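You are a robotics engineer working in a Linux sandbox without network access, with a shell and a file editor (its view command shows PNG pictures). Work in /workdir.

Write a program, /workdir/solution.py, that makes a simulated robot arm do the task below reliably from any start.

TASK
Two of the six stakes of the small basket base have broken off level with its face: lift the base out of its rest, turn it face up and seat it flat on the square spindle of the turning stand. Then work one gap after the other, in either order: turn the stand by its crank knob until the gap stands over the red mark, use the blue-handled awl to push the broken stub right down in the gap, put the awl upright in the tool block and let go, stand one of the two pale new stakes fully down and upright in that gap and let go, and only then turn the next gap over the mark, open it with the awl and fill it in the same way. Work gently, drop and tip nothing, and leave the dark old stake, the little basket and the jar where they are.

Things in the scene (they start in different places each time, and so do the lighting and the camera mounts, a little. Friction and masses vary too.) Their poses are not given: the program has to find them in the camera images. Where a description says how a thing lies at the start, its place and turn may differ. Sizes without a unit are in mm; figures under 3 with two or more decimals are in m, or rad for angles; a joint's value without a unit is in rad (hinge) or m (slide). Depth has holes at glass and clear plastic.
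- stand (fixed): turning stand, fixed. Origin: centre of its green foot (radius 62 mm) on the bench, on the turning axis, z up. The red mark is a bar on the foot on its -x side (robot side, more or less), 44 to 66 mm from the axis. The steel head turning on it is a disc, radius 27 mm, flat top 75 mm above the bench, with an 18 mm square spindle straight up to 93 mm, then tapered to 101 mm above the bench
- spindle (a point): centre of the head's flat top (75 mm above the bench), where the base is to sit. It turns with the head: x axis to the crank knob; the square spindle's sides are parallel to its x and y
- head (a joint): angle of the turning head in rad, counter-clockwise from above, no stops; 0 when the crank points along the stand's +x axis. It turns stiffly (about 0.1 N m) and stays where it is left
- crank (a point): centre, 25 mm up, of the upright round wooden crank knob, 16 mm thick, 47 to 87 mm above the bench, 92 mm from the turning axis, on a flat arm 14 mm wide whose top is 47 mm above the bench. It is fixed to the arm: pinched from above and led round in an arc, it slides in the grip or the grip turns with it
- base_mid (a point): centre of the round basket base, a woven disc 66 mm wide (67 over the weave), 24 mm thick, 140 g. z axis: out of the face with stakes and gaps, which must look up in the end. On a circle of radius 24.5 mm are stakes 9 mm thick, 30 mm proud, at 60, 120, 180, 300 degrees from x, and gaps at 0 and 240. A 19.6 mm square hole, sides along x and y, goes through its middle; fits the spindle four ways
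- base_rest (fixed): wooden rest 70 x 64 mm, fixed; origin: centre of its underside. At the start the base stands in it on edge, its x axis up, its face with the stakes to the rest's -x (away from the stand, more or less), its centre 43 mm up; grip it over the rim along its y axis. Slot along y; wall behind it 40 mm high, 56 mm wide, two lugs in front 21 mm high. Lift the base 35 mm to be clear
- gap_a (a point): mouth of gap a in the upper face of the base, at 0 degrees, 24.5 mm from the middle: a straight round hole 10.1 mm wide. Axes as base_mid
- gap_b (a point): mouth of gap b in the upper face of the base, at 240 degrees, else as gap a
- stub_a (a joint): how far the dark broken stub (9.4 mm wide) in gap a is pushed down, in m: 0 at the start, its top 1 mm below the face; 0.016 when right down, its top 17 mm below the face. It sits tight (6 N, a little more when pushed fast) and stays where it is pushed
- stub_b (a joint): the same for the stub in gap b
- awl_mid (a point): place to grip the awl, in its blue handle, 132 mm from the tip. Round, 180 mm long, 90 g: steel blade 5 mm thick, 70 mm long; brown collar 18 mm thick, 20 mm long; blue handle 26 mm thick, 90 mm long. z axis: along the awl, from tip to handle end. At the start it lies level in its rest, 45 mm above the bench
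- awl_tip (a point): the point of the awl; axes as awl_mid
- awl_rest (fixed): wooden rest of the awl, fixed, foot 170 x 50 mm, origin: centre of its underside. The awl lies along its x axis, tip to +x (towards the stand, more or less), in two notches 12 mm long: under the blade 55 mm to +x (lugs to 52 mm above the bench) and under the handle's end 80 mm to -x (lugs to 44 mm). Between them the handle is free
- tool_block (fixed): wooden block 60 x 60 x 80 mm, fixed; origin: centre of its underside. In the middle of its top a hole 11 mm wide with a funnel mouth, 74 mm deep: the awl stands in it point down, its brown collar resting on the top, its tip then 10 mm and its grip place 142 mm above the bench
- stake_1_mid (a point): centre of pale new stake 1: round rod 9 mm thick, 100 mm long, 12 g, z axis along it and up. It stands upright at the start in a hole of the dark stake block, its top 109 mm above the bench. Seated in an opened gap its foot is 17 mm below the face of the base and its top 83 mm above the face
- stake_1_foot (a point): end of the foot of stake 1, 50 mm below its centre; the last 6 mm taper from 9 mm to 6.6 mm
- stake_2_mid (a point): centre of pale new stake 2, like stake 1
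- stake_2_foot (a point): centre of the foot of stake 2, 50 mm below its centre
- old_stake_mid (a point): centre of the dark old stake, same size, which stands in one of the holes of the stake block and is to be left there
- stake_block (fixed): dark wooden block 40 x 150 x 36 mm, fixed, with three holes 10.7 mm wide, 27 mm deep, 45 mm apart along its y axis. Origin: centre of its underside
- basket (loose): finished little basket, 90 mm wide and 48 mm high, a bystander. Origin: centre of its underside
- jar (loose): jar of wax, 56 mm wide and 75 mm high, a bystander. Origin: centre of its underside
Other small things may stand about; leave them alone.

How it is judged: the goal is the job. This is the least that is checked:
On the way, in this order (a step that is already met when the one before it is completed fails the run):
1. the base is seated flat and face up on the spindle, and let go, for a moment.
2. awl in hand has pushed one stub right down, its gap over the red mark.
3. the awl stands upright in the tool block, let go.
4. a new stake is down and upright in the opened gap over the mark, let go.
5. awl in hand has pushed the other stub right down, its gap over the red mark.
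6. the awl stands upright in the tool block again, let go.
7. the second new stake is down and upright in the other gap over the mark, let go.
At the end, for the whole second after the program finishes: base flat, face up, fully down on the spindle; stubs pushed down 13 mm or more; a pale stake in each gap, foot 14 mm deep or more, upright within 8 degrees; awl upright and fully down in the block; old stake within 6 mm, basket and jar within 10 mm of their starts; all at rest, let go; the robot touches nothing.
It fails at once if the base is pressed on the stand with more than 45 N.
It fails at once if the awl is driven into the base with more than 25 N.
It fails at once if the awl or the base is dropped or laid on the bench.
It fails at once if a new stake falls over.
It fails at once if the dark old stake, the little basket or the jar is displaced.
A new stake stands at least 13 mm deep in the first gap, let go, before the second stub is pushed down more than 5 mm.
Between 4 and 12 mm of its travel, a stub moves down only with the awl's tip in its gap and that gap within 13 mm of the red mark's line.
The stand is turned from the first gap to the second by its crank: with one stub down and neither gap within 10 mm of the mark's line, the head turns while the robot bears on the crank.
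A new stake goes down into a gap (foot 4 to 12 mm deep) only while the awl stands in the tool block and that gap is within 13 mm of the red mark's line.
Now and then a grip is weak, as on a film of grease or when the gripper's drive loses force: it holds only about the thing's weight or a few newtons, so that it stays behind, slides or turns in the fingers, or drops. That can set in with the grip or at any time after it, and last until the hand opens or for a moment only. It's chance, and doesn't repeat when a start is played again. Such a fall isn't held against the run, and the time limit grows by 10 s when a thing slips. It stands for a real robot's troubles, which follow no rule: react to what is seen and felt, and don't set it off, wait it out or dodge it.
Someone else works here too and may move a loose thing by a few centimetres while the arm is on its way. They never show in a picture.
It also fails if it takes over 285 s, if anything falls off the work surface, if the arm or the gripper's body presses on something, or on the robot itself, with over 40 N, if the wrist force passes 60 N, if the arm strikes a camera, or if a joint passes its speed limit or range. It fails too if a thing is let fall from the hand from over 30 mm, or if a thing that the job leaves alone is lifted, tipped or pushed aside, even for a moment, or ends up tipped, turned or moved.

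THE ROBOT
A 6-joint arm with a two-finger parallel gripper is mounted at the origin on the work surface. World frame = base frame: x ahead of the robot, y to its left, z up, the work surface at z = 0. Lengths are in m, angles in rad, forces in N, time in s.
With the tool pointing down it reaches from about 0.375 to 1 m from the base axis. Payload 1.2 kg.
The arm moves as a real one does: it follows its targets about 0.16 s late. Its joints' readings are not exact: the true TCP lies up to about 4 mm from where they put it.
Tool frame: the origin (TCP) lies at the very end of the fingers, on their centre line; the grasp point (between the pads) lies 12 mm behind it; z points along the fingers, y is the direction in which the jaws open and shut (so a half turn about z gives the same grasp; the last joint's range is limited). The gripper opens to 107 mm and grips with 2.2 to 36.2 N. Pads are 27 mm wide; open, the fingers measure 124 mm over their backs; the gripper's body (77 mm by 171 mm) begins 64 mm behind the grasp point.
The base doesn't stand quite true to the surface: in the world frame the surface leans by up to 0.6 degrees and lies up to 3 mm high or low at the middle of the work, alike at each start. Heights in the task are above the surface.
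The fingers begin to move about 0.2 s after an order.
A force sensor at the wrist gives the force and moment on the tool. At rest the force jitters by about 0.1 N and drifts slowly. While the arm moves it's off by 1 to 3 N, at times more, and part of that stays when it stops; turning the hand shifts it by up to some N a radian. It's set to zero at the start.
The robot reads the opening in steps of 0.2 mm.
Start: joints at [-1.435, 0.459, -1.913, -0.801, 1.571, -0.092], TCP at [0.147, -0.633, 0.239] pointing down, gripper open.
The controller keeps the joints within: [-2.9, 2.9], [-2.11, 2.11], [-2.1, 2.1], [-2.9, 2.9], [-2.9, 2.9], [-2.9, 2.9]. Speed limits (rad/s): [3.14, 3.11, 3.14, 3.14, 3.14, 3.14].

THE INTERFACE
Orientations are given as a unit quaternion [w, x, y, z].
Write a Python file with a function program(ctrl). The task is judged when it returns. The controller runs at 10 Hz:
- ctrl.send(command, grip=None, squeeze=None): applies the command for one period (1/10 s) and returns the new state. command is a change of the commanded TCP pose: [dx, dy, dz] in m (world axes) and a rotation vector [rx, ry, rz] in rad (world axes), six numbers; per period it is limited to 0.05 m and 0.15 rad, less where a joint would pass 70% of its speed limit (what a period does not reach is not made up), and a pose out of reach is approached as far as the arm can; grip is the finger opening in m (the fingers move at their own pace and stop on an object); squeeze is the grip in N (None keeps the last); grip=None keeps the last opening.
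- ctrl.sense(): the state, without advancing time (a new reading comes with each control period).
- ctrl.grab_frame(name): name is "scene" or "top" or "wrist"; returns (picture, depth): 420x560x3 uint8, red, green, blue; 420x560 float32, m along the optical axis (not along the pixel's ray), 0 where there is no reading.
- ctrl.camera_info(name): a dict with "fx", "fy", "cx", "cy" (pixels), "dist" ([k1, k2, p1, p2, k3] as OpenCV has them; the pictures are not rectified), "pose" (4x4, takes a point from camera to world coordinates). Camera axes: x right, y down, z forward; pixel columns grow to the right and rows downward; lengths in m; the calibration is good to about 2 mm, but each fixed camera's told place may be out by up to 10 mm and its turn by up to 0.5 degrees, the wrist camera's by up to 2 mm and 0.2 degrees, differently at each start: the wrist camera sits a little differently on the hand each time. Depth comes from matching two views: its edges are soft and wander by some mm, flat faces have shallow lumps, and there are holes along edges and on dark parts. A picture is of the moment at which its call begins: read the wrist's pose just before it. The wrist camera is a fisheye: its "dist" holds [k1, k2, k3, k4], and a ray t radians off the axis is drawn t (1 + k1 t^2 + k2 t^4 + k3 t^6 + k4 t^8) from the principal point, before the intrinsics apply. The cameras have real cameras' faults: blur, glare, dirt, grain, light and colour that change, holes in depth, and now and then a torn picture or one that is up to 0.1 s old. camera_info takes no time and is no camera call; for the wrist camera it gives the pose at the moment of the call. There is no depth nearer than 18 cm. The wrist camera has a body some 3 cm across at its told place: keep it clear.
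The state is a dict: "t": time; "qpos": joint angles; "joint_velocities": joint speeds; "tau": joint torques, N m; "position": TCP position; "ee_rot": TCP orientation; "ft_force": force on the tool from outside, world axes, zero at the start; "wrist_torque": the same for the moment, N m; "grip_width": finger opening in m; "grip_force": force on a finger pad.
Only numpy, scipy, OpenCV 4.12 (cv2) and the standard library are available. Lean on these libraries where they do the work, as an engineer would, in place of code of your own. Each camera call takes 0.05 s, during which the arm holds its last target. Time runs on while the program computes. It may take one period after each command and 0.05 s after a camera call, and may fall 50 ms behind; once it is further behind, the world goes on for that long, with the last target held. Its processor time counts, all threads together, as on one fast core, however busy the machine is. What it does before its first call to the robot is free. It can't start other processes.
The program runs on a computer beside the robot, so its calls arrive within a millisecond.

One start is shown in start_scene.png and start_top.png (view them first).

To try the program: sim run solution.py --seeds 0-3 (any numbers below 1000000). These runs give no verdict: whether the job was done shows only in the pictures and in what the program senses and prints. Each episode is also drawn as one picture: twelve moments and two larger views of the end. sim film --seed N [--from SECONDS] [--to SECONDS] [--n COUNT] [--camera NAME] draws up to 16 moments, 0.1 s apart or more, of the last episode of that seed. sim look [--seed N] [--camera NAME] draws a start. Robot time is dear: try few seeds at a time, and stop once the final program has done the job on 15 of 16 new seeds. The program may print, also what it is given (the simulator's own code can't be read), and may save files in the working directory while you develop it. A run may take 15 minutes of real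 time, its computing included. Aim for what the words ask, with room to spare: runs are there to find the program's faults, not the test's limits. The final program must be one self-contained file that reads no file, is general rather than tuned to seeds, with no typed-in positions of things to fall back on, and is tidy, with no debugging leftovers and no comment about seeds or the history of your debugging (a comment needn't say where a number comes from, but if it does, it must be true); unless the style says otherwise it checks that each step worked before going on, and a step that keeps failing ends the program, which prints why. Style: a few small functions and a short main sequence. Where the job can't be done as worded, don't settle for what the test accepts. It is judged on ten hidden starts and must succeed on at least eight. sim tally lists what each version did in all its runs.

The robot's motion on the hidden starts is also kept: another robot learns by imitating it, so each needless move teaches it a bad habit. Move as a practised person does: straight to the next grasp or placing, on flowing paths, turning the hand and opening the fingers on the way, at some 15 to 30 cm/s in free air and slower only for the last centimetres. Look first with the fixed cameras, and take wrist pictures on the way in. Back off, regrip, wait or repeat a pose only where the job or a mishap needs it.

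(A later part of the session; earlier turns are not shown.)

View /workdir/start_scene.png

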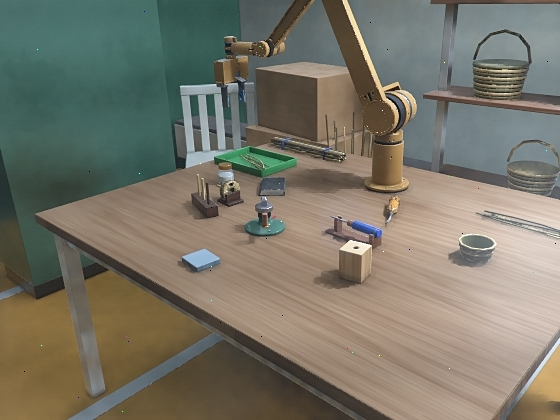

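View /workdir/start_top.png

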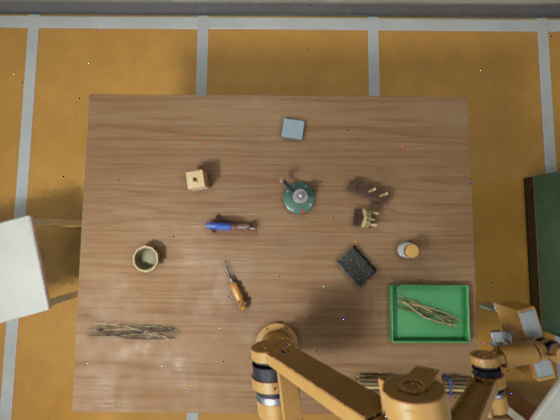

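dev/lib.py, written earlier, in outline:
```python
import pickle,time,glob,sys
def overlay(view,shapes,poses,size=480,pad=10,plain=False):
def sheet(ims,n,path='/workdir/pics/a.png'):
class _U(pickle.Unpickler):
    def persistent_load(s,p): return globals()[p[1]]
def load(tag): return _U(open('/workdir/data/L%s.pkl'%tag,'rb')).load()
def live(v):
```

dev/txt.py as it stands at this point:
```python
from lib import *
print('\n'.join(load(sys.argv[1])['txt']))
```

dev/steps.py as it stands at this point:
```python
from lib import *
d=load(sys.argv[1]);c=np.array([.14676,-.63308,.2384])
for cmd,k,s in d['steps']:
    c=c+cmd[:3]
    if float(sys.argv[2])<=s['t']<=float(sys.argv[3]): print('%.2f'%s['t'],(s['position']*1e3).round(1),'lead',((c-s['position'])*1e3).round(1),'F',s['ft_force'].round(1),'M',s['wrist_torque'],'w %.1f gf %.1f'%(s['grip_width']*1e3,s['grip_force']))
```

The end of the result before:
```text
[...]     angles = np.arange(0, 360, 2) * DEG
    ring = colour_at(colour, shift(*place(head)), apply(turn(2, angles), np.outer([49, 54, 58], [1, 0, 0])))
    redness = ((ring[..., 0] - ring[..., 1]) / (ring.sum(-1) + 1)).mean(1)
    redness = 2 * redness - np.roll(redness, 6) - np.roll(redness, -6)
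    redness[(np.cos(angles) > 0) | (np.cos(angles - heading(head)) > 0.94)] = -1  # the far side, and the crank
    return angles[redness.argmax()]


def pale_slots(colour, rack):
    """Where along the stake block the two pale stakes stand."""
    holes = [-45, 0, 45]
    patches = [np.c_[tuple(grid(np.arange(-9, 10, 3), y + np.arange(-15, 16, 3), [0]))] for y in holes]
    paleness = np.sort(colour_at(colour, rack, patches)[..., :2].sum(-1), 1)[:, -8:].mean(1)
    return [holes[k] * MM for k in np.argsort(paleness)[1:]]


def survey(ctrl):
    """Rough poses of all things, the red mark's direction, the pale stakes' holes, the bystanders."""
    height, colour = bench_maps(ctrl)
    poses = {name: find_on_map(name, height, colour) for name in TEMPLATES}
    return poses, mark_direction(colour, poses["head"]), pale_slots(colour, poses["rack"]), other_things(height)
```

```bash
cd /workdir && for s in 17 24 32; do sim film --seed $s --camera top --n 2 --from 0 --to 75; done; ls -t pics | head -4
```

```text
picture: /workdir/pics/part_4_17.png
picture: /workdir/pics/part_5_24.png
picture: /workdir/pics/part_6_32.png
part_6_32.png
part_5_24.png
part_4_17.png
film_120_123.png
```

```bash
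cd /workdir && python -c "
import cv2,numpy as np
rows=[]
for f in ['part_4_17','part_5_24','part_6_32']:
    im=cv2.imread('pics/%s.png'%f); a,b=im[:,:600],im[:,600:]
    rows.append(np.hstack([x[100:420,60:560] for x in (a,b,cv2.convertScaleAbs(cv2.absdiff(a,b),alpha=2))]))
cv2.imwrite('pics/a.png',np.vstack(rows))"
```

View /workdir/pics/a.png

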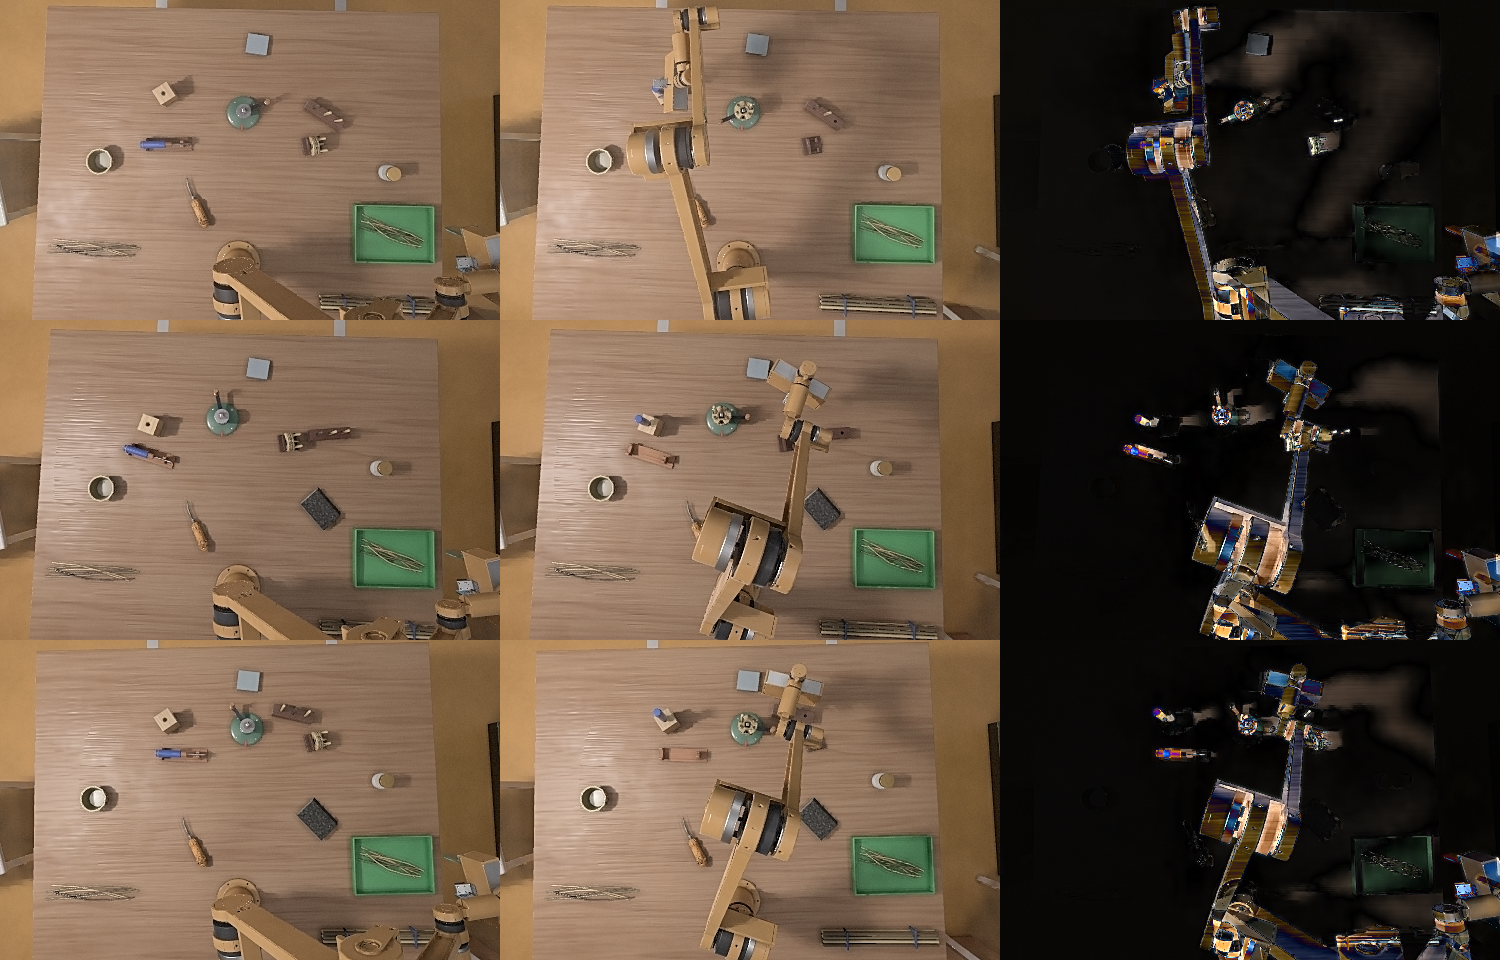

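```bash
cd /workdir/dev; export OMP_NUM_THREADS=1; cat > t_old.py <<'E'
from lib import *
for tag in sys.argv[1:]:
    d=load(tag); S=d['steps']
    B=[a for n,t,a,v in d['calls'] if n=='see_stake_in_rack']
    b=rekind(B[-1])[0]; b0=rekind([a for n,t,a,v in d['calls'] if n=='see_base_in_rest'][0])[0]
    print(tag,'old slot',b.old_slot,'rack',place(b.rack)*1e3,'first',place(b0.rack)*1e3,'rest',place(b.base_rest)*1e3, 'others',(b.others*1e3).round().tolist())
    T=np.array([shift(*s['position']) for _,_,s in S]); T[:,:3,:3]=Rotation.from_quat([s['ee_rot'] for _,_,s in S],scalar_first=True).as_matrix()
    w=[s['grip_width'] for _,_,s in S]; t=np.array([s['t'] for _,_,s in S]); q=np.array([s['qpos'] for _,_,s in S])
    F4=np.array([solve(stance_of(a,k[4]<0))[2] for a,k in zip(T,q)])
    posts={'old':[[*place(b.rack@shift(y=b.old_slot))[:2],.0045,.109]]}
    for i,o in enumerate(b.others): posts['o%d'%i]=[o-[0,0,.015 if o[3]>.044 else .005,.008]]
    for n,p in posts.items():
        g=np.array([gap_to(p,T,HAND,False),[gap_to(p,a[None],finger_balls(x),False)[0] for a,x in zip(T,w)],gap_to(p,F4,FOREARM_END,False)])
        if g.min()<.05: print('  ',n,*['%s %.0f@%.1f'%(k,x.min()*1e3,t[x.argmin()]) for k,x in zip(['hand','fingers','forearm'],g)])
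E
python t_old.py 258853 701771 278906; for t in 258853 701771 278906; do python txt.py $t | grep -v see_; done
```

```text
258853 old slot -0.045 rack [ 547.9  -302.49   -6.62] first [ 537.5 -298.5    0. ] rest [ 431.44 -263.85   -5.2 ] others [[221.0, 168.0, 22.0, 39.0], [220.0, -651.0, 18.0, 35.0], [343.0, -544.0, 59.0, 84.0], [361.0, 524.0, 65.0, 48.0], [344.0, 485.0, 17.0, 41.0]]
   old hand 43@79.2 fingers 23@78.9 forearm 155@7.5
701771 old slot 0.045 rack [ 563.3  -321.81   -9.41] first [ 561.5 -313.5    0. ] rest [ 528.51 -169.86   -6.61] others [[215.0, 169.0, 21.0, 36.0], [218.0, -636.0, 11.0, 32.0], [286.0, -282.0, 76.0, 35.0], [343.0, 521.0, 68.0, 47.0], [440.0, -508.0, 54.0, 84.0], [808.0, -32.0, 27.0, 29.0], [811.0, -65.0, 18.0, 29.0]]
   old hand 8@4.6 fingers 19@73.2 forearm 964@0.6
278906 old slot -0.0 rack [ 674.06 -217.27   -8.79] first [ 678.5 -205.5    0. ] rest [ 573.64 -296.72   -8.88] others [[218.0, 162.0, 25.0, 40.0], [289.0, -283.0, 77.0, 36.0], [384.0, 529.0, 65.0, 48.0], [422.0, -541.0, 57.0, 84.0], [407.0, 492.0, 13.0, 40.0], [820.0, -66.0, 28.0, 30.0]]
   old hand 15@54.1 fingers 10@78.8 forearm 964@0.9
   o3 hand 87@2.9 fingers 47@2.7 forearm 964@0.9
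12.1 press base:26.2/26.1(7,15N)
27.6 press awl:18.1/0.9(2,15N)
33.5 press awl:69.3/69.3(3,11N)
45.0 press stake:9.3/8.6(1,14N)
51.2 press stake:16.0/15.9(1,12N)
68.4 press awl:17.7/0.6(1,15N)
74.0 press awl:69.1/69.0(1,10N)
84.5 press stake:17.1/16.9(1,13N)
85.8 Both gaps are filled.
11.9 press base:26.5/26.4(9,22N)
28.2 press awl:17.2/-0.2(1,17N)
34.0 press awl:68.8/68.8(2,10N)
45.5 press stake:16.8/16.7(1,8N)
62.2 press awl:18.2/0.8(3,17N)
68.0 press awl:69.3/69.3(2,12N)
79.0 press stake:16.6/16.5(1,9N)
81.9 Both gaps are filled.
11.7 press base:25.2/25.1(2,14N)
27.7 press awl:17.1/-0.2(1,14N)
33.6 press awl:67.5/67.5(2,10N)
42.6 press stake:0.9/0.5(1,8N)
48.9 press stake:16.4/16.2(3,9N)
65.2 press awl:19.0/1.9(2,16N)
71.1 press awl:69.9/69.9(2,9N)
76.4 fill_gap: the new stake slipped out of the fingers
83.9 press stake:16.5/16.4(2,9N)
85.2 Both gaps are filled.
```

```bash
cd /workdir; sim film --seed 24 --from 3.6 --to 7.2 --n 12 --camera wrist; sim film --seed 24 --from 3.6 --to 7.2 --n 12 --camera scene; cd dev; OMP_NUM_THREADS=1 python steps.py 701771 3.5 8
```

```text
picture: /workdir/pics/part_7_24.png
picture: /workdir/pics/part_8_24.png
3.51 [ 530.9 -196.9   87.9] lead [ 0.9  0.6 -1.5] F [ 0.6 -0.3 -0.6] M [-0.35 -0.09  0.01] w 90.0 gf 0.0
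3.61 [ 531.7 -196.9   87.8] lead [ 0.2  0.6 -1.4] F [ 0.4 -0.1 -0.2] M [-0.35 -0.09  0.01] w 90.0 gf 0.0
3.71 [ 531.9 -197.    87.8] lead [-0.1  0.7 -1.4] F [ 0.4 -0.3 -0.4] M [-0.35 -0.08  0.01] w 90.0 gf 0.0
3.81 [ 531.9 -196.8   87.4] lead [-0.1  0.6 -1. ] F [ 0.4  0.1 -0.1] M [-0.35 -0.08  0.01] w 90.0 gf 0.0
4.06 [ 532.  -196.5   86.6] lead [-0.2  1.2 -2.9] F [ 0.4 -0.  -0.1] M [-0.34 -0.08  0.01] w 90.0 gf 0.0
4.16 [ 532.6 -196.3   85.3] lead [-0.9  2.8 -7. ] F [ 0.2 -0.2  0.4] M [-0.36 -0.08  0.01] w 90.0 gf 0.0
4.26 [ 532.4 -194.6   81. ] lead [ -0.9   4.4 -10.7] F [0.7 0.3 0.3] M [-0.35 -0.07  0.01] w 90.0 gf 0.0
4.36 [ 532.  -191.9   73.9] lead [ -1.    6.5 -13.9] F [-0.  -0.1  0.5] M [-0.35 -0.09  0.01] w 90.0 gf 0.0
4.46 [ 531.3 -187.7   64.6] lead [ -1.1   7.9 -14.5] F [ 1.  -0.1 -0.3] M [-0.37 -0.08  0.01] w 90.0 gf 0.0
4.56 [ 530.4 -182.5   54.5] lead [ -1.3   8.9 -13.9] F [ 0.  -0.2  0.2] M [-0.37 -0.07  0.01] w 90.0 gf 0.0
4.66 [ 529.3 -176.6   44.8] lead [ -1.1   8.  -11.2] F [-0.9  0.3  0.3] M [-0.37 -0.07  0.01] w 90.0 gf 0.0
4.76 [ 528.3 -171.1   36.8] lead [-0.6  5.9 -7.8] F [ 0.4 -0.  -0.3] M [-0.36 -0.08  0.  ] w 90.0 gf 0.0
4.86 [ 527.8 -167.    31.3] lead [-0.3  3.5 -4.6] F [ 0.3 -0.1  0.1] M [-0.37 -0.07  0.  ] w 90.0 gf 0.0
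4.96 [ 527.5 -164.7   28.2] lead [-0.1  1.2 -1.5] F [ 0.8 -0.1  0.1] M [-0.37 -0.07  0.02] w 90.0 gf 0.0
5.06 [ 527.5 -163.9   27.2] lead [-0.1  0.4 -0.5] F [ 0.6 -0.4 -0.1] M [-0.36 -0.06  0.01] w 90.0 gf 0.0
5.16 [ 527.6 -163.9   27.2] lead [-0.2  0.4 -0.5] F [ 0.2 -0.2  0.3] M [-0.35 -0.07  0.  ] w 76.9 gf 0.0
5.26 [ 527.7 -163.9   27.2] lead [-0.2  0.4 -0.5] F [ 0.7 -0.4  0.1] M [-0.37 -0.05  0.02] w 65.7 gf 30.0
5.36 [ 527.7 -163.9   27.2] lead [-0.3  0.4 -0.5] F [ 0.2 -0.2  0.6] M [-0.31 -0.03  0.03] w 65.7 gf 30.0
5.46 [ 527.7 -163.9   27.2] lead [-0.2  0.3  2.7] F [ 0.3 -0.5  1.6] M [-0.24  0.02  0.05] w 65.7 gf 30.0
5.56 [ 526.8 -163.4   27.9] lead [ 0.7 -0.3  8.4] F [ 0.4 -0.2 -2.7] M [-0.67 -0.14 -0.01] w 65.7 gf 30.0
5.66 [ 526.5 -163.4   32.4] lead [ 1.  -0.4 13.4] F [ 0.9 -2.5 -3.2] M [-1.01 -0.18 -0.02] w 65.7 gf 30.0
5.76 [ 526.7 -163.5   41. ] lead [ 0.9 -0.5 17.6] F [ 0.8 -2.1 -2. ] M [-0.81 -0.15 -0.01] w 65.7 gf 30.0
5.86 [ 527.2 -163.6   52.7] lead [ 0.8  0.3 18.3] F [ 1.3  1.2 -2.4] M [-0.58 -0.12  0.01] w 65.7 gf 30.0
5.96 [ 527.9 -163.4   65.5] lead [ 1.2  3.3 16.7] F [ 0.4 -0.5 -1.4] M [-0.56 -0.1   0.01] w 65.7 gf 30.0
6.06 [ 529.  -161.4   77.3] lead [ 2.1  7.2 14.1] F [ 0.9 -0.1 -1.7] M [-0.55 -0.1   0.02] w 65.7 gf 30.0
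6.16 [ 530.7 -156.8   87.5] lead [ 3.3 11.1 11.1] F [-0.6 -1.3 -2.8] M [-0.55 -0.1   0.02] w 65.7 gf 30.0
6.26 [ 533.1 -149.7   95.7] lead [ 4.3 14.3  8.2] F [-0.2 -1.3 -1.1] M [-0.58 -0.11  0.02] w 65.7 gf 30.0
6.36 [ 536.1 -140.6  102. ] lead [ 4.8 15.4  6.1] F [-0.3 -0.6 -2. ] M [-0.57 -0.12  0.01] w 65.7 gf 30.0
6.46 [ 539.3 -130.5  106.9] lead [ 5.  15.6  5. ] F [ 0.5 -1.1 -1.9] M [-0.58 -0.12  0.01] w 65.7 gf 30.0
6.56 [ 542.7 -120.2  110.8] lead [ 5.1 15.6  4.4] F [ 1.7 -0.7 -2.2] M [-0.6  -0.12  0.02] w 65.7 gf 30.0
6.66 [ 546.  -109.9  114.3] lead [ 5.1 15.6  3.9] F [ 0.4 -0.3 -2.1] M [-0.62 -0.14  0.02] w 65.7 gf 30.0
6.76 [549.4 -99.6 117.5] lead [ 5.1 15.6  3.4] F [-0.2  0.8 -1.8] M [-0.61 -0.14  0.02] w 65.7 gf 30.0
6.86 [552.8 -89.4 120.4] lead [ 5.1 15.5  3. ] F [ 0.1 -1.2 -2.9] M [-0.62 -0.14  0.01] w 65.7 gf 30.0
6.96 [556.2 -79.2 123. ] lead [ 5.1 15.5  2.6] F [ 0.2 -0.9 -1.7] M [-0.65 -0.15  0.03] w 65.7 gf 30.0
7.06 [559.6 -68.9 125.3] lead [ 5.1 15.5  2.2] F [ 0.2  0.9 -1. ] M [-0.65 -0.15  0.03] w 65.7 gf 30.0
7.16 [563.1 -58.8 127.7] lead [ 5.1 15.5  1.4] F [ 1.5 -1.7 -3.3] M [-0.67 -0.15  0.02] w 65.7 gf 30.0
7.26 [566.6 -48.6 130.1] lead [ 4.9 15.5  0.5] F [-0.1  0.3 -2.2] M [-0.68 -0.16  0.02] w 65.7 gf 30.0
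7.36 [570.1 -38.5 131.8] lead [ 4.9 15.5 -0. ] F [ 0.4 -1.  -3.2] M [-0.68 -0.16  0.01] w 65.7 gf 30.0
7.46 [573.4 -28.3 133.1] lead [ 4.9 15.5 -0.4] F [ 0.6 -1.3 -2.1] M [-0.69 -0.16  0.02] w 65.7 gf 30.0
7.56 [576.8 -18.2 134.1] lead [ 4.9 15.5 -0.8] F [ 0.5 -1.6 -0.8] M [-0.71 -0.17  0.03] w 65.7 gf 30.0
7.66 [580.2  -8.  134.9] lead [ 4.9 15.5 -1.2] F [-0.3 -0.5 -0.8] M [-0.71 -0.17  0.01] w 65.7 gf 30.0
7.76 [583.5   2.1 135.4] lead [ 4.9 15.4 -1.6] F [-0.1  0.3 -2.6] M [-0.72 -0.19  0.01] w 65.7 gf 30.0
7.86 [586.9  12.2 135.7] lead [ 4.9 15.4 -2. ] F [-0.6 -0.7 -1.2] M [-0.73 -0.18  0.01] w 65.7 gf 30.0
7.96 [590.3  22.2 135.7] lead [ 4.9 15.4 -2.5] F [ 0.1  0.2 -0.5] M [-0.74 -0.19  0.01] w 65.7 gf 30.0
```

View /workdir/pics/part_7_24.png

View /workdir/pics/part_8_24.png

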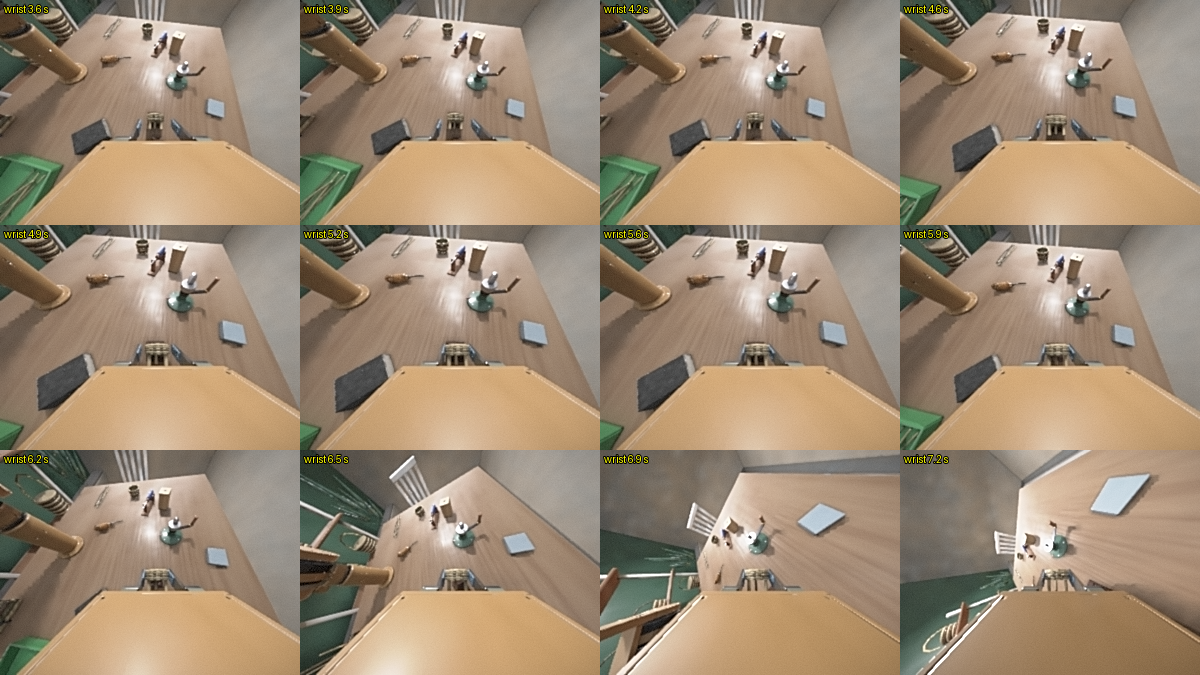

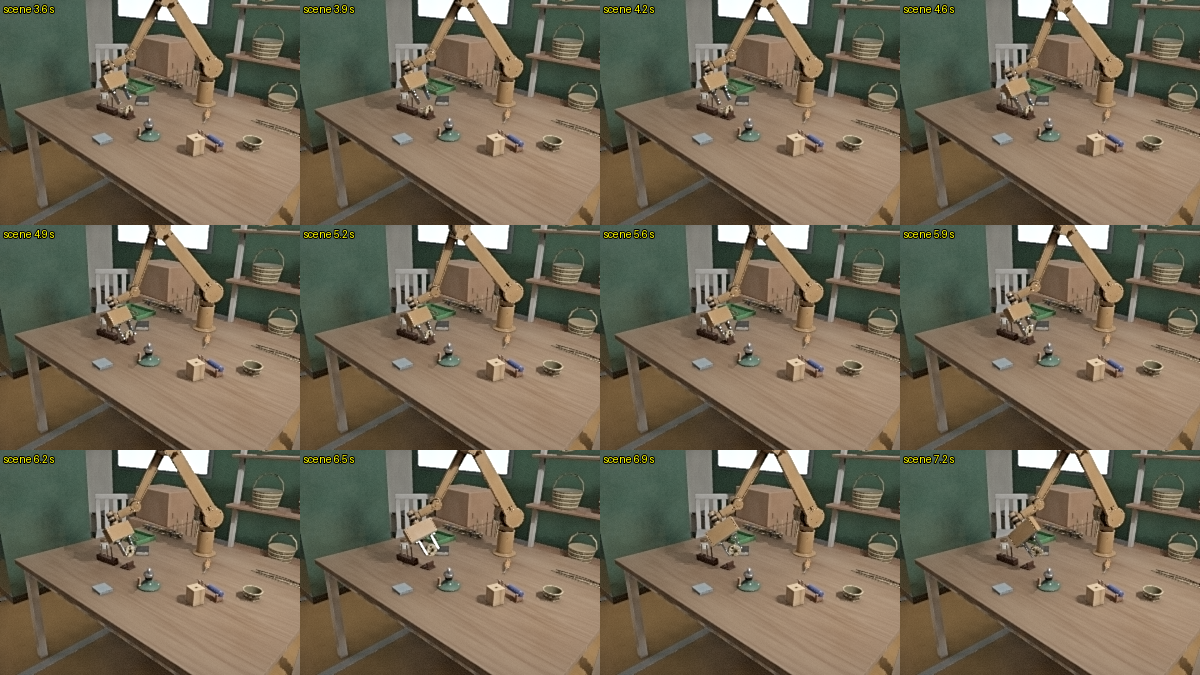

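```bash
cd /workdir; cat solution.py > dev/part.py; cat >> dev/part.py <<'E'

def program(ctrl):
    arm, bench = Arm(ctrl), Bench(*survey(ctrl))
    seat_base(arm, bench)
E
sim run dev/part.py --seeds 24; sim tally | tail -2
```

```text
seed 24: ran (13.66 s, 0.51 s of it while the program computed)
  peaks (forces smoothed over 0.04 s; joint_speed as a share of its limit): {'wrist_N': 21.44, 'joint_speed': 0.43}
seed 24 drawn, picture: /workdir/pics/film_121_24.png
1 run
version 24, solution.py as it stands: 16 runs, on seeds 108-123; peak wrist force 23 N, highest fall 0 mm, largest shift of a thing to be left alone 0 mm
version 25, dev/part.py: 1 runs, on seeds 24; peak wrist force 21 N, highest fall 0 mm, largest shift of a thing to be left alone 8 mm
```

```bash
cd /workdir/dev; export OMP_NUM_THREADS=1; cat t_plan.py; cat > t_box.py <<'E'
from lib import *
def boxgap(T,p,half=(.0385,.0855),z=(-.18,-.076)):
    l=apply(inverse(T),p); c=np.array([0,0,sum(z)/2]); h=np.array([*half,(z[1]-z[0])/2]); d=abs(l-c)-h
    g=np.linalg.norm(np.maximum(d,0),axis=-1)+np.minimum(d.max(-1),0); k=np.unravel_index(g.argmin(),g.shape); return g[k],k[0],l[k]
if __name__=='__main__':
  for f in sorted(glob.glob('/workdir/data/L[0-9]*.pkl')):
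    tag=f[-10:-4]; d=load(tag); S=d['steps']
    b=rekind([a for n,t,a,v in d['calls'] if n=='see_stake_in_rack'][-1])[0]
    T=np.array([shift(*s['position']) for _,_,s in S]); T[:,:3,:3]=Rotation.from_quat([s['ee_rot'] for _,_,s in S],scalar_first=True).as_matrix(); t=np.array([s['t'] for _,_,s in S])
    line=tag
    for y in (-.045,0,.045):
        p=apply(b.rack,np.c_[np.zeros(20),np.full(20,y),np.linspace(.04,.109,20)])
        sel=t<(999 if abs(y-b.old_slot)<.001 else 30); g,i,l=boxgap(T[sel],p); line+=' | %s %3.0f@%4.1f %s'%('OLD' if abs(y-b.old_slot)<.001 else 'new',g*1e3-4.5,t[i],(l*1e3).round())
    print(line)
E
python t_box.py
```

```text
from lib import *
L=pickle.load(open('data/layouts.pkl','rb'))
T0=solve(np.array([.147,-.633,.238,0,0,.092]))[0]
for s,l in enumerate(L):
    b=Bench(*copy.deepcopy(l)); t=time.process_time()
    try: fl,g,way,order=plan_base(b,T0,False)
    except Failure as e: print(s,e); continue
    out=['%.2fs'%(time.process_time()-t),'r=%.2f'%np.hypot(*place(b.head)[:2]),'FN'[not fl],'lean %d %s'%(np.degrees(np.arccos(-g[2,2])),'AB'[int(g[2,0]>0)]),'%.1f'%base_options(b,fl,solve(stance_of(T0,fl))[1])[way][0]]
    b.seated=b.head@turn(2,way*np.pi/2); b.base.where='stand'; tm=0
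    for gap in order:
        qn=np.array([0,0,0,2.5,-1.57,0]) if fl else np.array([0,0,0,-.8,1.57,0]); t=time.process_time()
        c,fl,o=either_wrist(fl,lambda w:crank_option(b,gap,w,qn)); b.turn_head(o[0]); out.append('| %s %.1f(%d,%d)'%('FN'[not fl],c,o[0]/DEG,o[3]/DEG))
        c,fl,o=either_wrist(fl,lambda w:rod_option(b,[b.awl],gap,w,qn)); b.awl.where='block'; out.append('%s %.1f(%d)'%('FN'[not fl],c,np.degrees(np.arccos(-o[1][2,2]))))
        c,fl,o=either_wrist(fl,lambda w:rod_option(b,b.stakes_in('rack'),gap,w,qn)); o[0].where='stand';o[0].gap=gap; out.append('%s %.1f(%d)'%('FN'[not fl],c,np.degrees(np.arccos(-o[1][2,2]))))
        tm+=time.process_time()-t
    print(s,*out,'%.2f'%(tm/6))
056923 | new  40@16.5 [ -57. -111.  -44.] | OLD  40@75.2 [ 29.  34. -32.] | new  20@ 6.6 [ 37. 109. -71.]
117446 | new  23@ 5.5 [ 52.  92. -53.] | new  63@ 5.5 [ 84.  75. -26.] | OLD  43@53.5 [  3.  41. -28.]
173386 | new  56@ 5.2 [ 59. 141. -61.] | OLD  39@73.6 [ 46.  12. -34.] | new  28@17.4 [-30.  78. -44.]
224507 | new 121@ 5.4 [122. -39.  18.] | OLD  44@66.3 [ -3.  43. -28.] | new 110@26.4 [137. 103. -19.]
258853 | OLD  44@79.2 [-45.  21. -28.] | new  19@ 6.0 [-22. 109. -93.] | new  10@ 5.8 [-53.  80. -87.]
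278906 | new  41@12.4 [  84.   22. -119.] | OLD  16@54.0 [ 41.  85. -56.] | new  31@ 5.6 [ 58.  94. -48.]
370498 | OLD  25@14.9 [  5. 102. -51.] | new  47@ 5.6 [ 65. 107. -37.] | new   4@ 5.5 [ 41.  93. -73.]
405936 | new 144@14.3 [ 149. -178. -217.] | OLD  43@79.7 [  3.  44. -28.] | new 147@ 6.2 [ -76.  233. -145.]
436655 | new  98@ 7.8 [-79. 177. -54.] | OLD  44@71.4 [  2.  46. -28.] | new  93@17.6 [-124. -120.  -43.]
453566 | new  35@ 6.7 [-26.  97. -38.] | new  25@ 6.6 [-51. 100. -54.] | OLD  26@ 6.4 [-53. 111. -68.]
490118 | new  30@16.9 [ 50.  91. -44.] | new  47@16.5 [ 26. 126. -44.] | OLD  41@39.3 [ 11. -42. -31.]
655346 | new  75@ 7.1 [ 93.  90. -18.] | new  50@ 7.0 [ 61. 117. -38.] | OLD  20@ 5.0 [ 45. 104. -62.]
682869 | new  84@ 5.2 [94. 69. -8.] | new  50@16.2 [ -87. -110.  -68.] | OLD  22@16.0 [-57. -94. -60.]
701771 | new  82@ 4.8 [-125.    8. -169.] | new  46@ 4.8 [ -89.   10. -143.] | OLD   9@ 4.8 [ -52.   13. -117.]
747571 | new  11@11.8 [  51.   95. -104.] | new  35@ 7.5 [ 45. 112. -48.] | OLD  34@ 5.5 [ 61. 100. -48.]
823443 | OLD  44@40.3 [-24.  38. -28.] | new  49@ 6.5 [ 28. 134. -53.] | new  51@ 6.2 [ -1. 139. -60.]
877125 | new  70@ 7.3 [ 40. 160. -69.] | OLD  45@100.6 [ -4.  46. -26.] | new  64@ 5.5 [-37. 153. -66.]
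942579 | OLD  34@73.1 [ 37.  20. -38.] | new  36@13.1 [  46. -125. -131.] | new  16@13.2 [ 54. -99. -86.]
983200 | new  46@ 6.8 [ 61. 129. -63.] | new  31@ 7.1 [ 64. 101. -57.] | OLD  29@75.4 [-12.  67. -43.]
```

```bash
cd /workdir; cat > dev/part.py <<'E'
def program(ctrl):
    for _ in range(40):
        ctrl.send([0]*6)
E
sim run dev/part.py --seeds 24 | head -1
cat solution.py > dev/part.py; cat >> dev/part.py <<'E'

class Done(Exception): pass
def see_thing(*a): raise Done
def program(ctrl):
    arm, bench = Arm(ctrl), Bench(*survey(ctrl))
    try: seat_base(arm, bench)
    except Done: pass
E
sim run dev/part.py --seeds 24 | head -1; sim tally | tail -2
```

```text
seed 24: ran (5.3 s)
seed 24: ran (5.19 s, 0.29 s of it while the program computed)
version 26, dev/part.py: 1 runs, on seeds 24; peak wrist force 0 N, highest fall 0 mm, largest shift of a thing to be left alone 0 mm
version 27, dev/part.py: 1 runs, on seeds 24; peak wrist force 1 N, highest fall 0 mm, largest shift of a thing to be left alone 0 mm
```

```bash
cd /workdir; cat solution.py > dev/part.py; cat >> dev/part.py <<'E'

class Done(Exception): pass
def _pinch(self,*a): raise Done
Arm.pinch=_pinch
def program(ctrl):
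    import pickle
    f0=[(ctrl.camera_info(c),)+steady_frame(ctrl,c)[1:] for c in ('scene','top')]
    arm, bench = Arm(ctrl), Bench(*survey(ctrl))
    try: seat_base(arm, bench)
    except Done: pass
    for _ in range(3): arm.step()
    f1=[(ctrl.camera_info(c),)+steady_frame(ctrl,c)[1:] for c in ('scene','top')]
    pickle.dump((f0,f1,arm.pose(),arm.state,bench.rack,bench.old_slot),open('/workdir/data/pinch24.pkl','wb'))
E
sim run dev/part.py --seeds 24 | head -1; sim tally | tail -1; python - <<'E'
import pickle,cv2,numpy as np
f0,f1,T,s,r,o=pickle.load(open('/workdir/data/pinch24.pkl','rb')); print(T.round(3),s['qpos'],r[:3,3],o)
a=[cv2.resize(f[0][1][120:240,160:280].astype(np.uint8),None,fx=6,fy=6,interpolation=cv2.INTER_CUBIC) for f in (f0,f1)]
cv2.imwrite('/workdir/pics/a.png',np.hstack(a)[...,::-1])
E
```

View /workdir/pics/a.png

```text
seed 24: ran (8.4 s, 0.4 s of it while the program computed)
version 28, dev/part.py: 1 runs, on seeds 24; peak wrist force 1 N, highest fall 0 mm, largest shift of a thing to be left alone 6 mm
[[-0.13   0.986 -0.105  0.527]
 [ 0.8    0.167  0.576 -0.166]
 [ 0.585 -0.009 -0.811  0.027]
 [ 0.     0.     0.     1.   ]] [-0.58318325  1.28243164 -1.10406369  2.78853301 -2.00766646  0.72822232] [ 0.56407314 -0.32159435  0.        ] 0.045
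```

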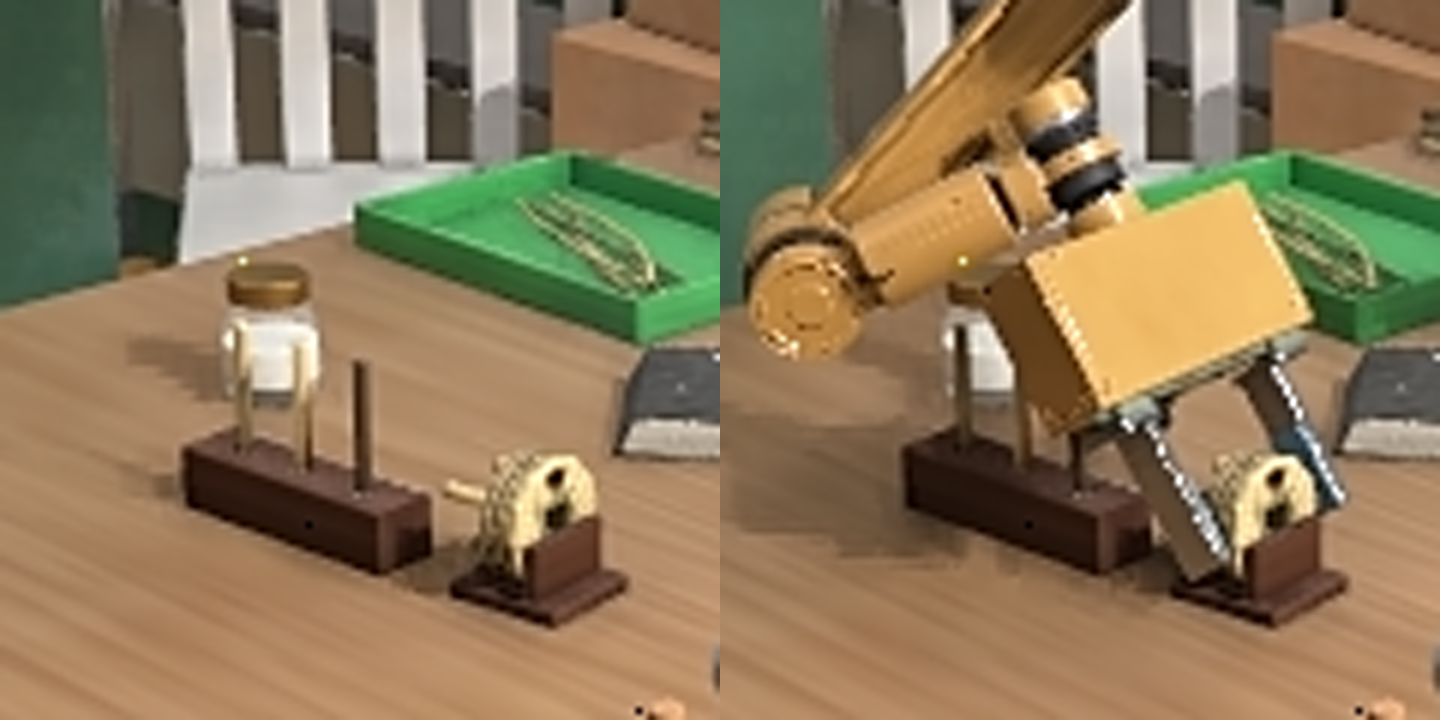

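```bash
cd /workdir/dev; export OMP_NUM_THREADS=1; cat > t_body.py <<'E'
from lib import *
f0,f1,T,s,r,o=pickle.load(open('/workdir/data/pinch24.pkl','rb'))
def proj(info,p):
    K=np.array([[info['fx'],0,info['cx']],[0,info['fy'],info['cy']],[0,0,1]]); c=apply(inverse(info['pose']),p)
    return cv2.projectPoints(c,np.zeros(3),np.zeros(3),K,np.array(info['dist']))[0][:,0]
ims=[]
F4=solve(stance_of(T,True))[2]
for (info,pic,dep) in f1:
    c=proj(info,apply(T,np.array([[0,0,-.15]])))[0]; S=6
    M=np.array([[S,0,360-S*c[0]],[0,S,360-S*c[1]]]); im=cv2.warpAffine(pic.astype(np.uint8),M,(720,720),flags=cv2.INTER_CUBIC)[...,::-1].copy()
    for (x,y,z),col in ((((-53,24),(-85.5,85.5),(-180,-96)),(255,0,0)),(((-1,1),(-45,45),(-76,0)),(0,0,255))):
        P=np.c_[tuple(grid(x,y,z))]*MM; q=proj(info,apply(T,P))@M[:,:2].T+M[:,2]
        for i in range(8):
            for b in (1,2,4):
                if i&b==0: cv2.line(im,tuple(q[i].astype(int)),tuple(q[i|b].astype(int)),col,1,cv2.LINE_AA)
    for B,TT in ((HAND[-3:],T),(FOREARM_END,F4)):
        for b in B:
            w=apply(TT,b[None,:3]); q=(proj(info,w)@M[:,:2].T+M[:,2])[0]; z=apply(inverse(info['pose']),w)[0,2]
            cv2.circle(im,tuple(q.astype(int)),int(b[3]/z*info['fx']*S),(0,255,0),1,cv2.LINE_AA)
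    ims.append(im)
cv2.imwrite('/workdir/pics/a.png',np.hstack(ims))
E
python t_body.py
```

View /workdir/pics/a.png

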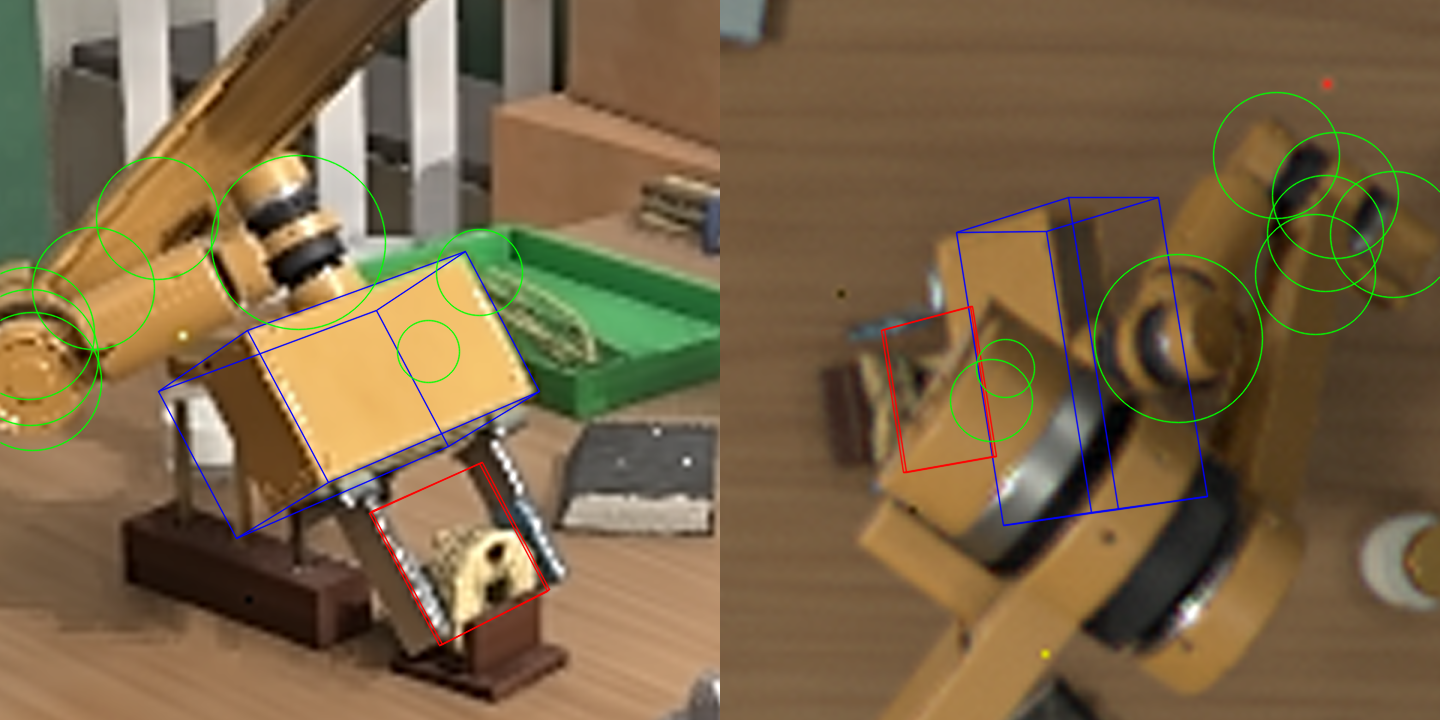

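```bash
cd /workdir; cat solution.py > dev/part.py; cat >> dev/part.py <<'E'

def program(ctrl):
    import pickle
    arm, bench = Arm(ctrl), Bench(*survey(ctrl)); out=[]
    eye=place(ctrl.camera_info('scene')['pose']); P=np.array([.72,0.1,.3]); a=np.arctan2(*(eye-P)[1::-1])
    for yaw in (a+np.pi/2,a+np.pi*.8):
        arm.journey(shift(*P)@grasp(yaw,0),bench.posts())
        for _ in range(4): arm.step()
        out.append((arm.pose(),steady_frame(ctrl,'scene')))
    pickle.dump(out,open('/workdir/data/hand.pkl','wb'))
E
sim run dev/part.py --seeds 24 | head -8; cd dev; cat > t_body.py <<'E'
from lib import *
def proj(info,p):
    K=np.array([[info['fx'],0,info['cx']],[0,info['fy'],info['cy']],[0,0,1]]); c=apply(inverse(info['pose']),p)
    return cv2.projectPoints(c,np.zeros(3),np.zeros(3),K,np.array(info['dist']))[0][:,0]
ims=[]
for T,(info,pic,dep) in pickle.load(open('/workdir/data/hand.pkl','rb')):
    c=proj(info,apply(T,np.array([[0,0,-.12]])))[0]; S=4
    M=np.array([[S,0,360-S*c[0]],[0,S,360-S*c[1]]]); im=cv2.warpAffine(pic.astype(np.uint8),M,(720,720),flags=cv2.INTER_CUBIC)[...,::-1].copy()
    for (x,y,z),col in ((((-53,24),(-85.5,85.5),(-180,-96)),(255,0,0)),(((-1,1),(-53,53),(-76,0)),(0,0,255))):
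        P=np.c_[tuple(grid(x,y,z))]*MM; q=proj(info,apply(T,P))@M[:,:2].T+M[:,2]
        for i in range(8):
            for b in (1,2,4):
                if i&b==0: cv2.line(im,tuple(q[i].astype(int)),tuple(q[i|b].astype(int)),col,1,cv2.LINE_AA)
    ims.append(im)
cv2.imwrite('/workdir/pics/a.png',np.hstack(ims))
E
python t_body.py
```

View /workdir/pics/a.png

```text
seed 24: stopped at 4.73 s: the program stopped with an error, or used up its computing time (4.73 s, 0.23 s of it while the program computed)
  peaks (forces smoothed over 0.04 s; joint_speed as a share of its limit): {'wrist_N': 0.63, 'joint_speed': 0.24}
  printed:
    Traceback (most recent call last):
      File "/workdir/dev/part.py", line 1645, in program
        arm.journey(shift(*P)@grasp(yaw,0),bench.posts())
        ~~~~~~~~~~~^^^^^^^^^^^^^^^^^^^^^^^^^^^^^^^^^^^^^^
      File "/workdir/dev/part.py", line 1240, in journey
Traceback (most recent call last):
  File "/workdir/dev/t_body.py", line 6, in <module>
    for T,(info,pic,dep) in pickle.load(open('/workdir/data/hand.pkl','rb')):
                                        ~~~~^^^^^^^^^^^^^^^^^^^^^^^^^^^^^^^
FileNotFoundError: [Errno 2] No such file or directory: '/workdir/data/hand.pkl'
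```

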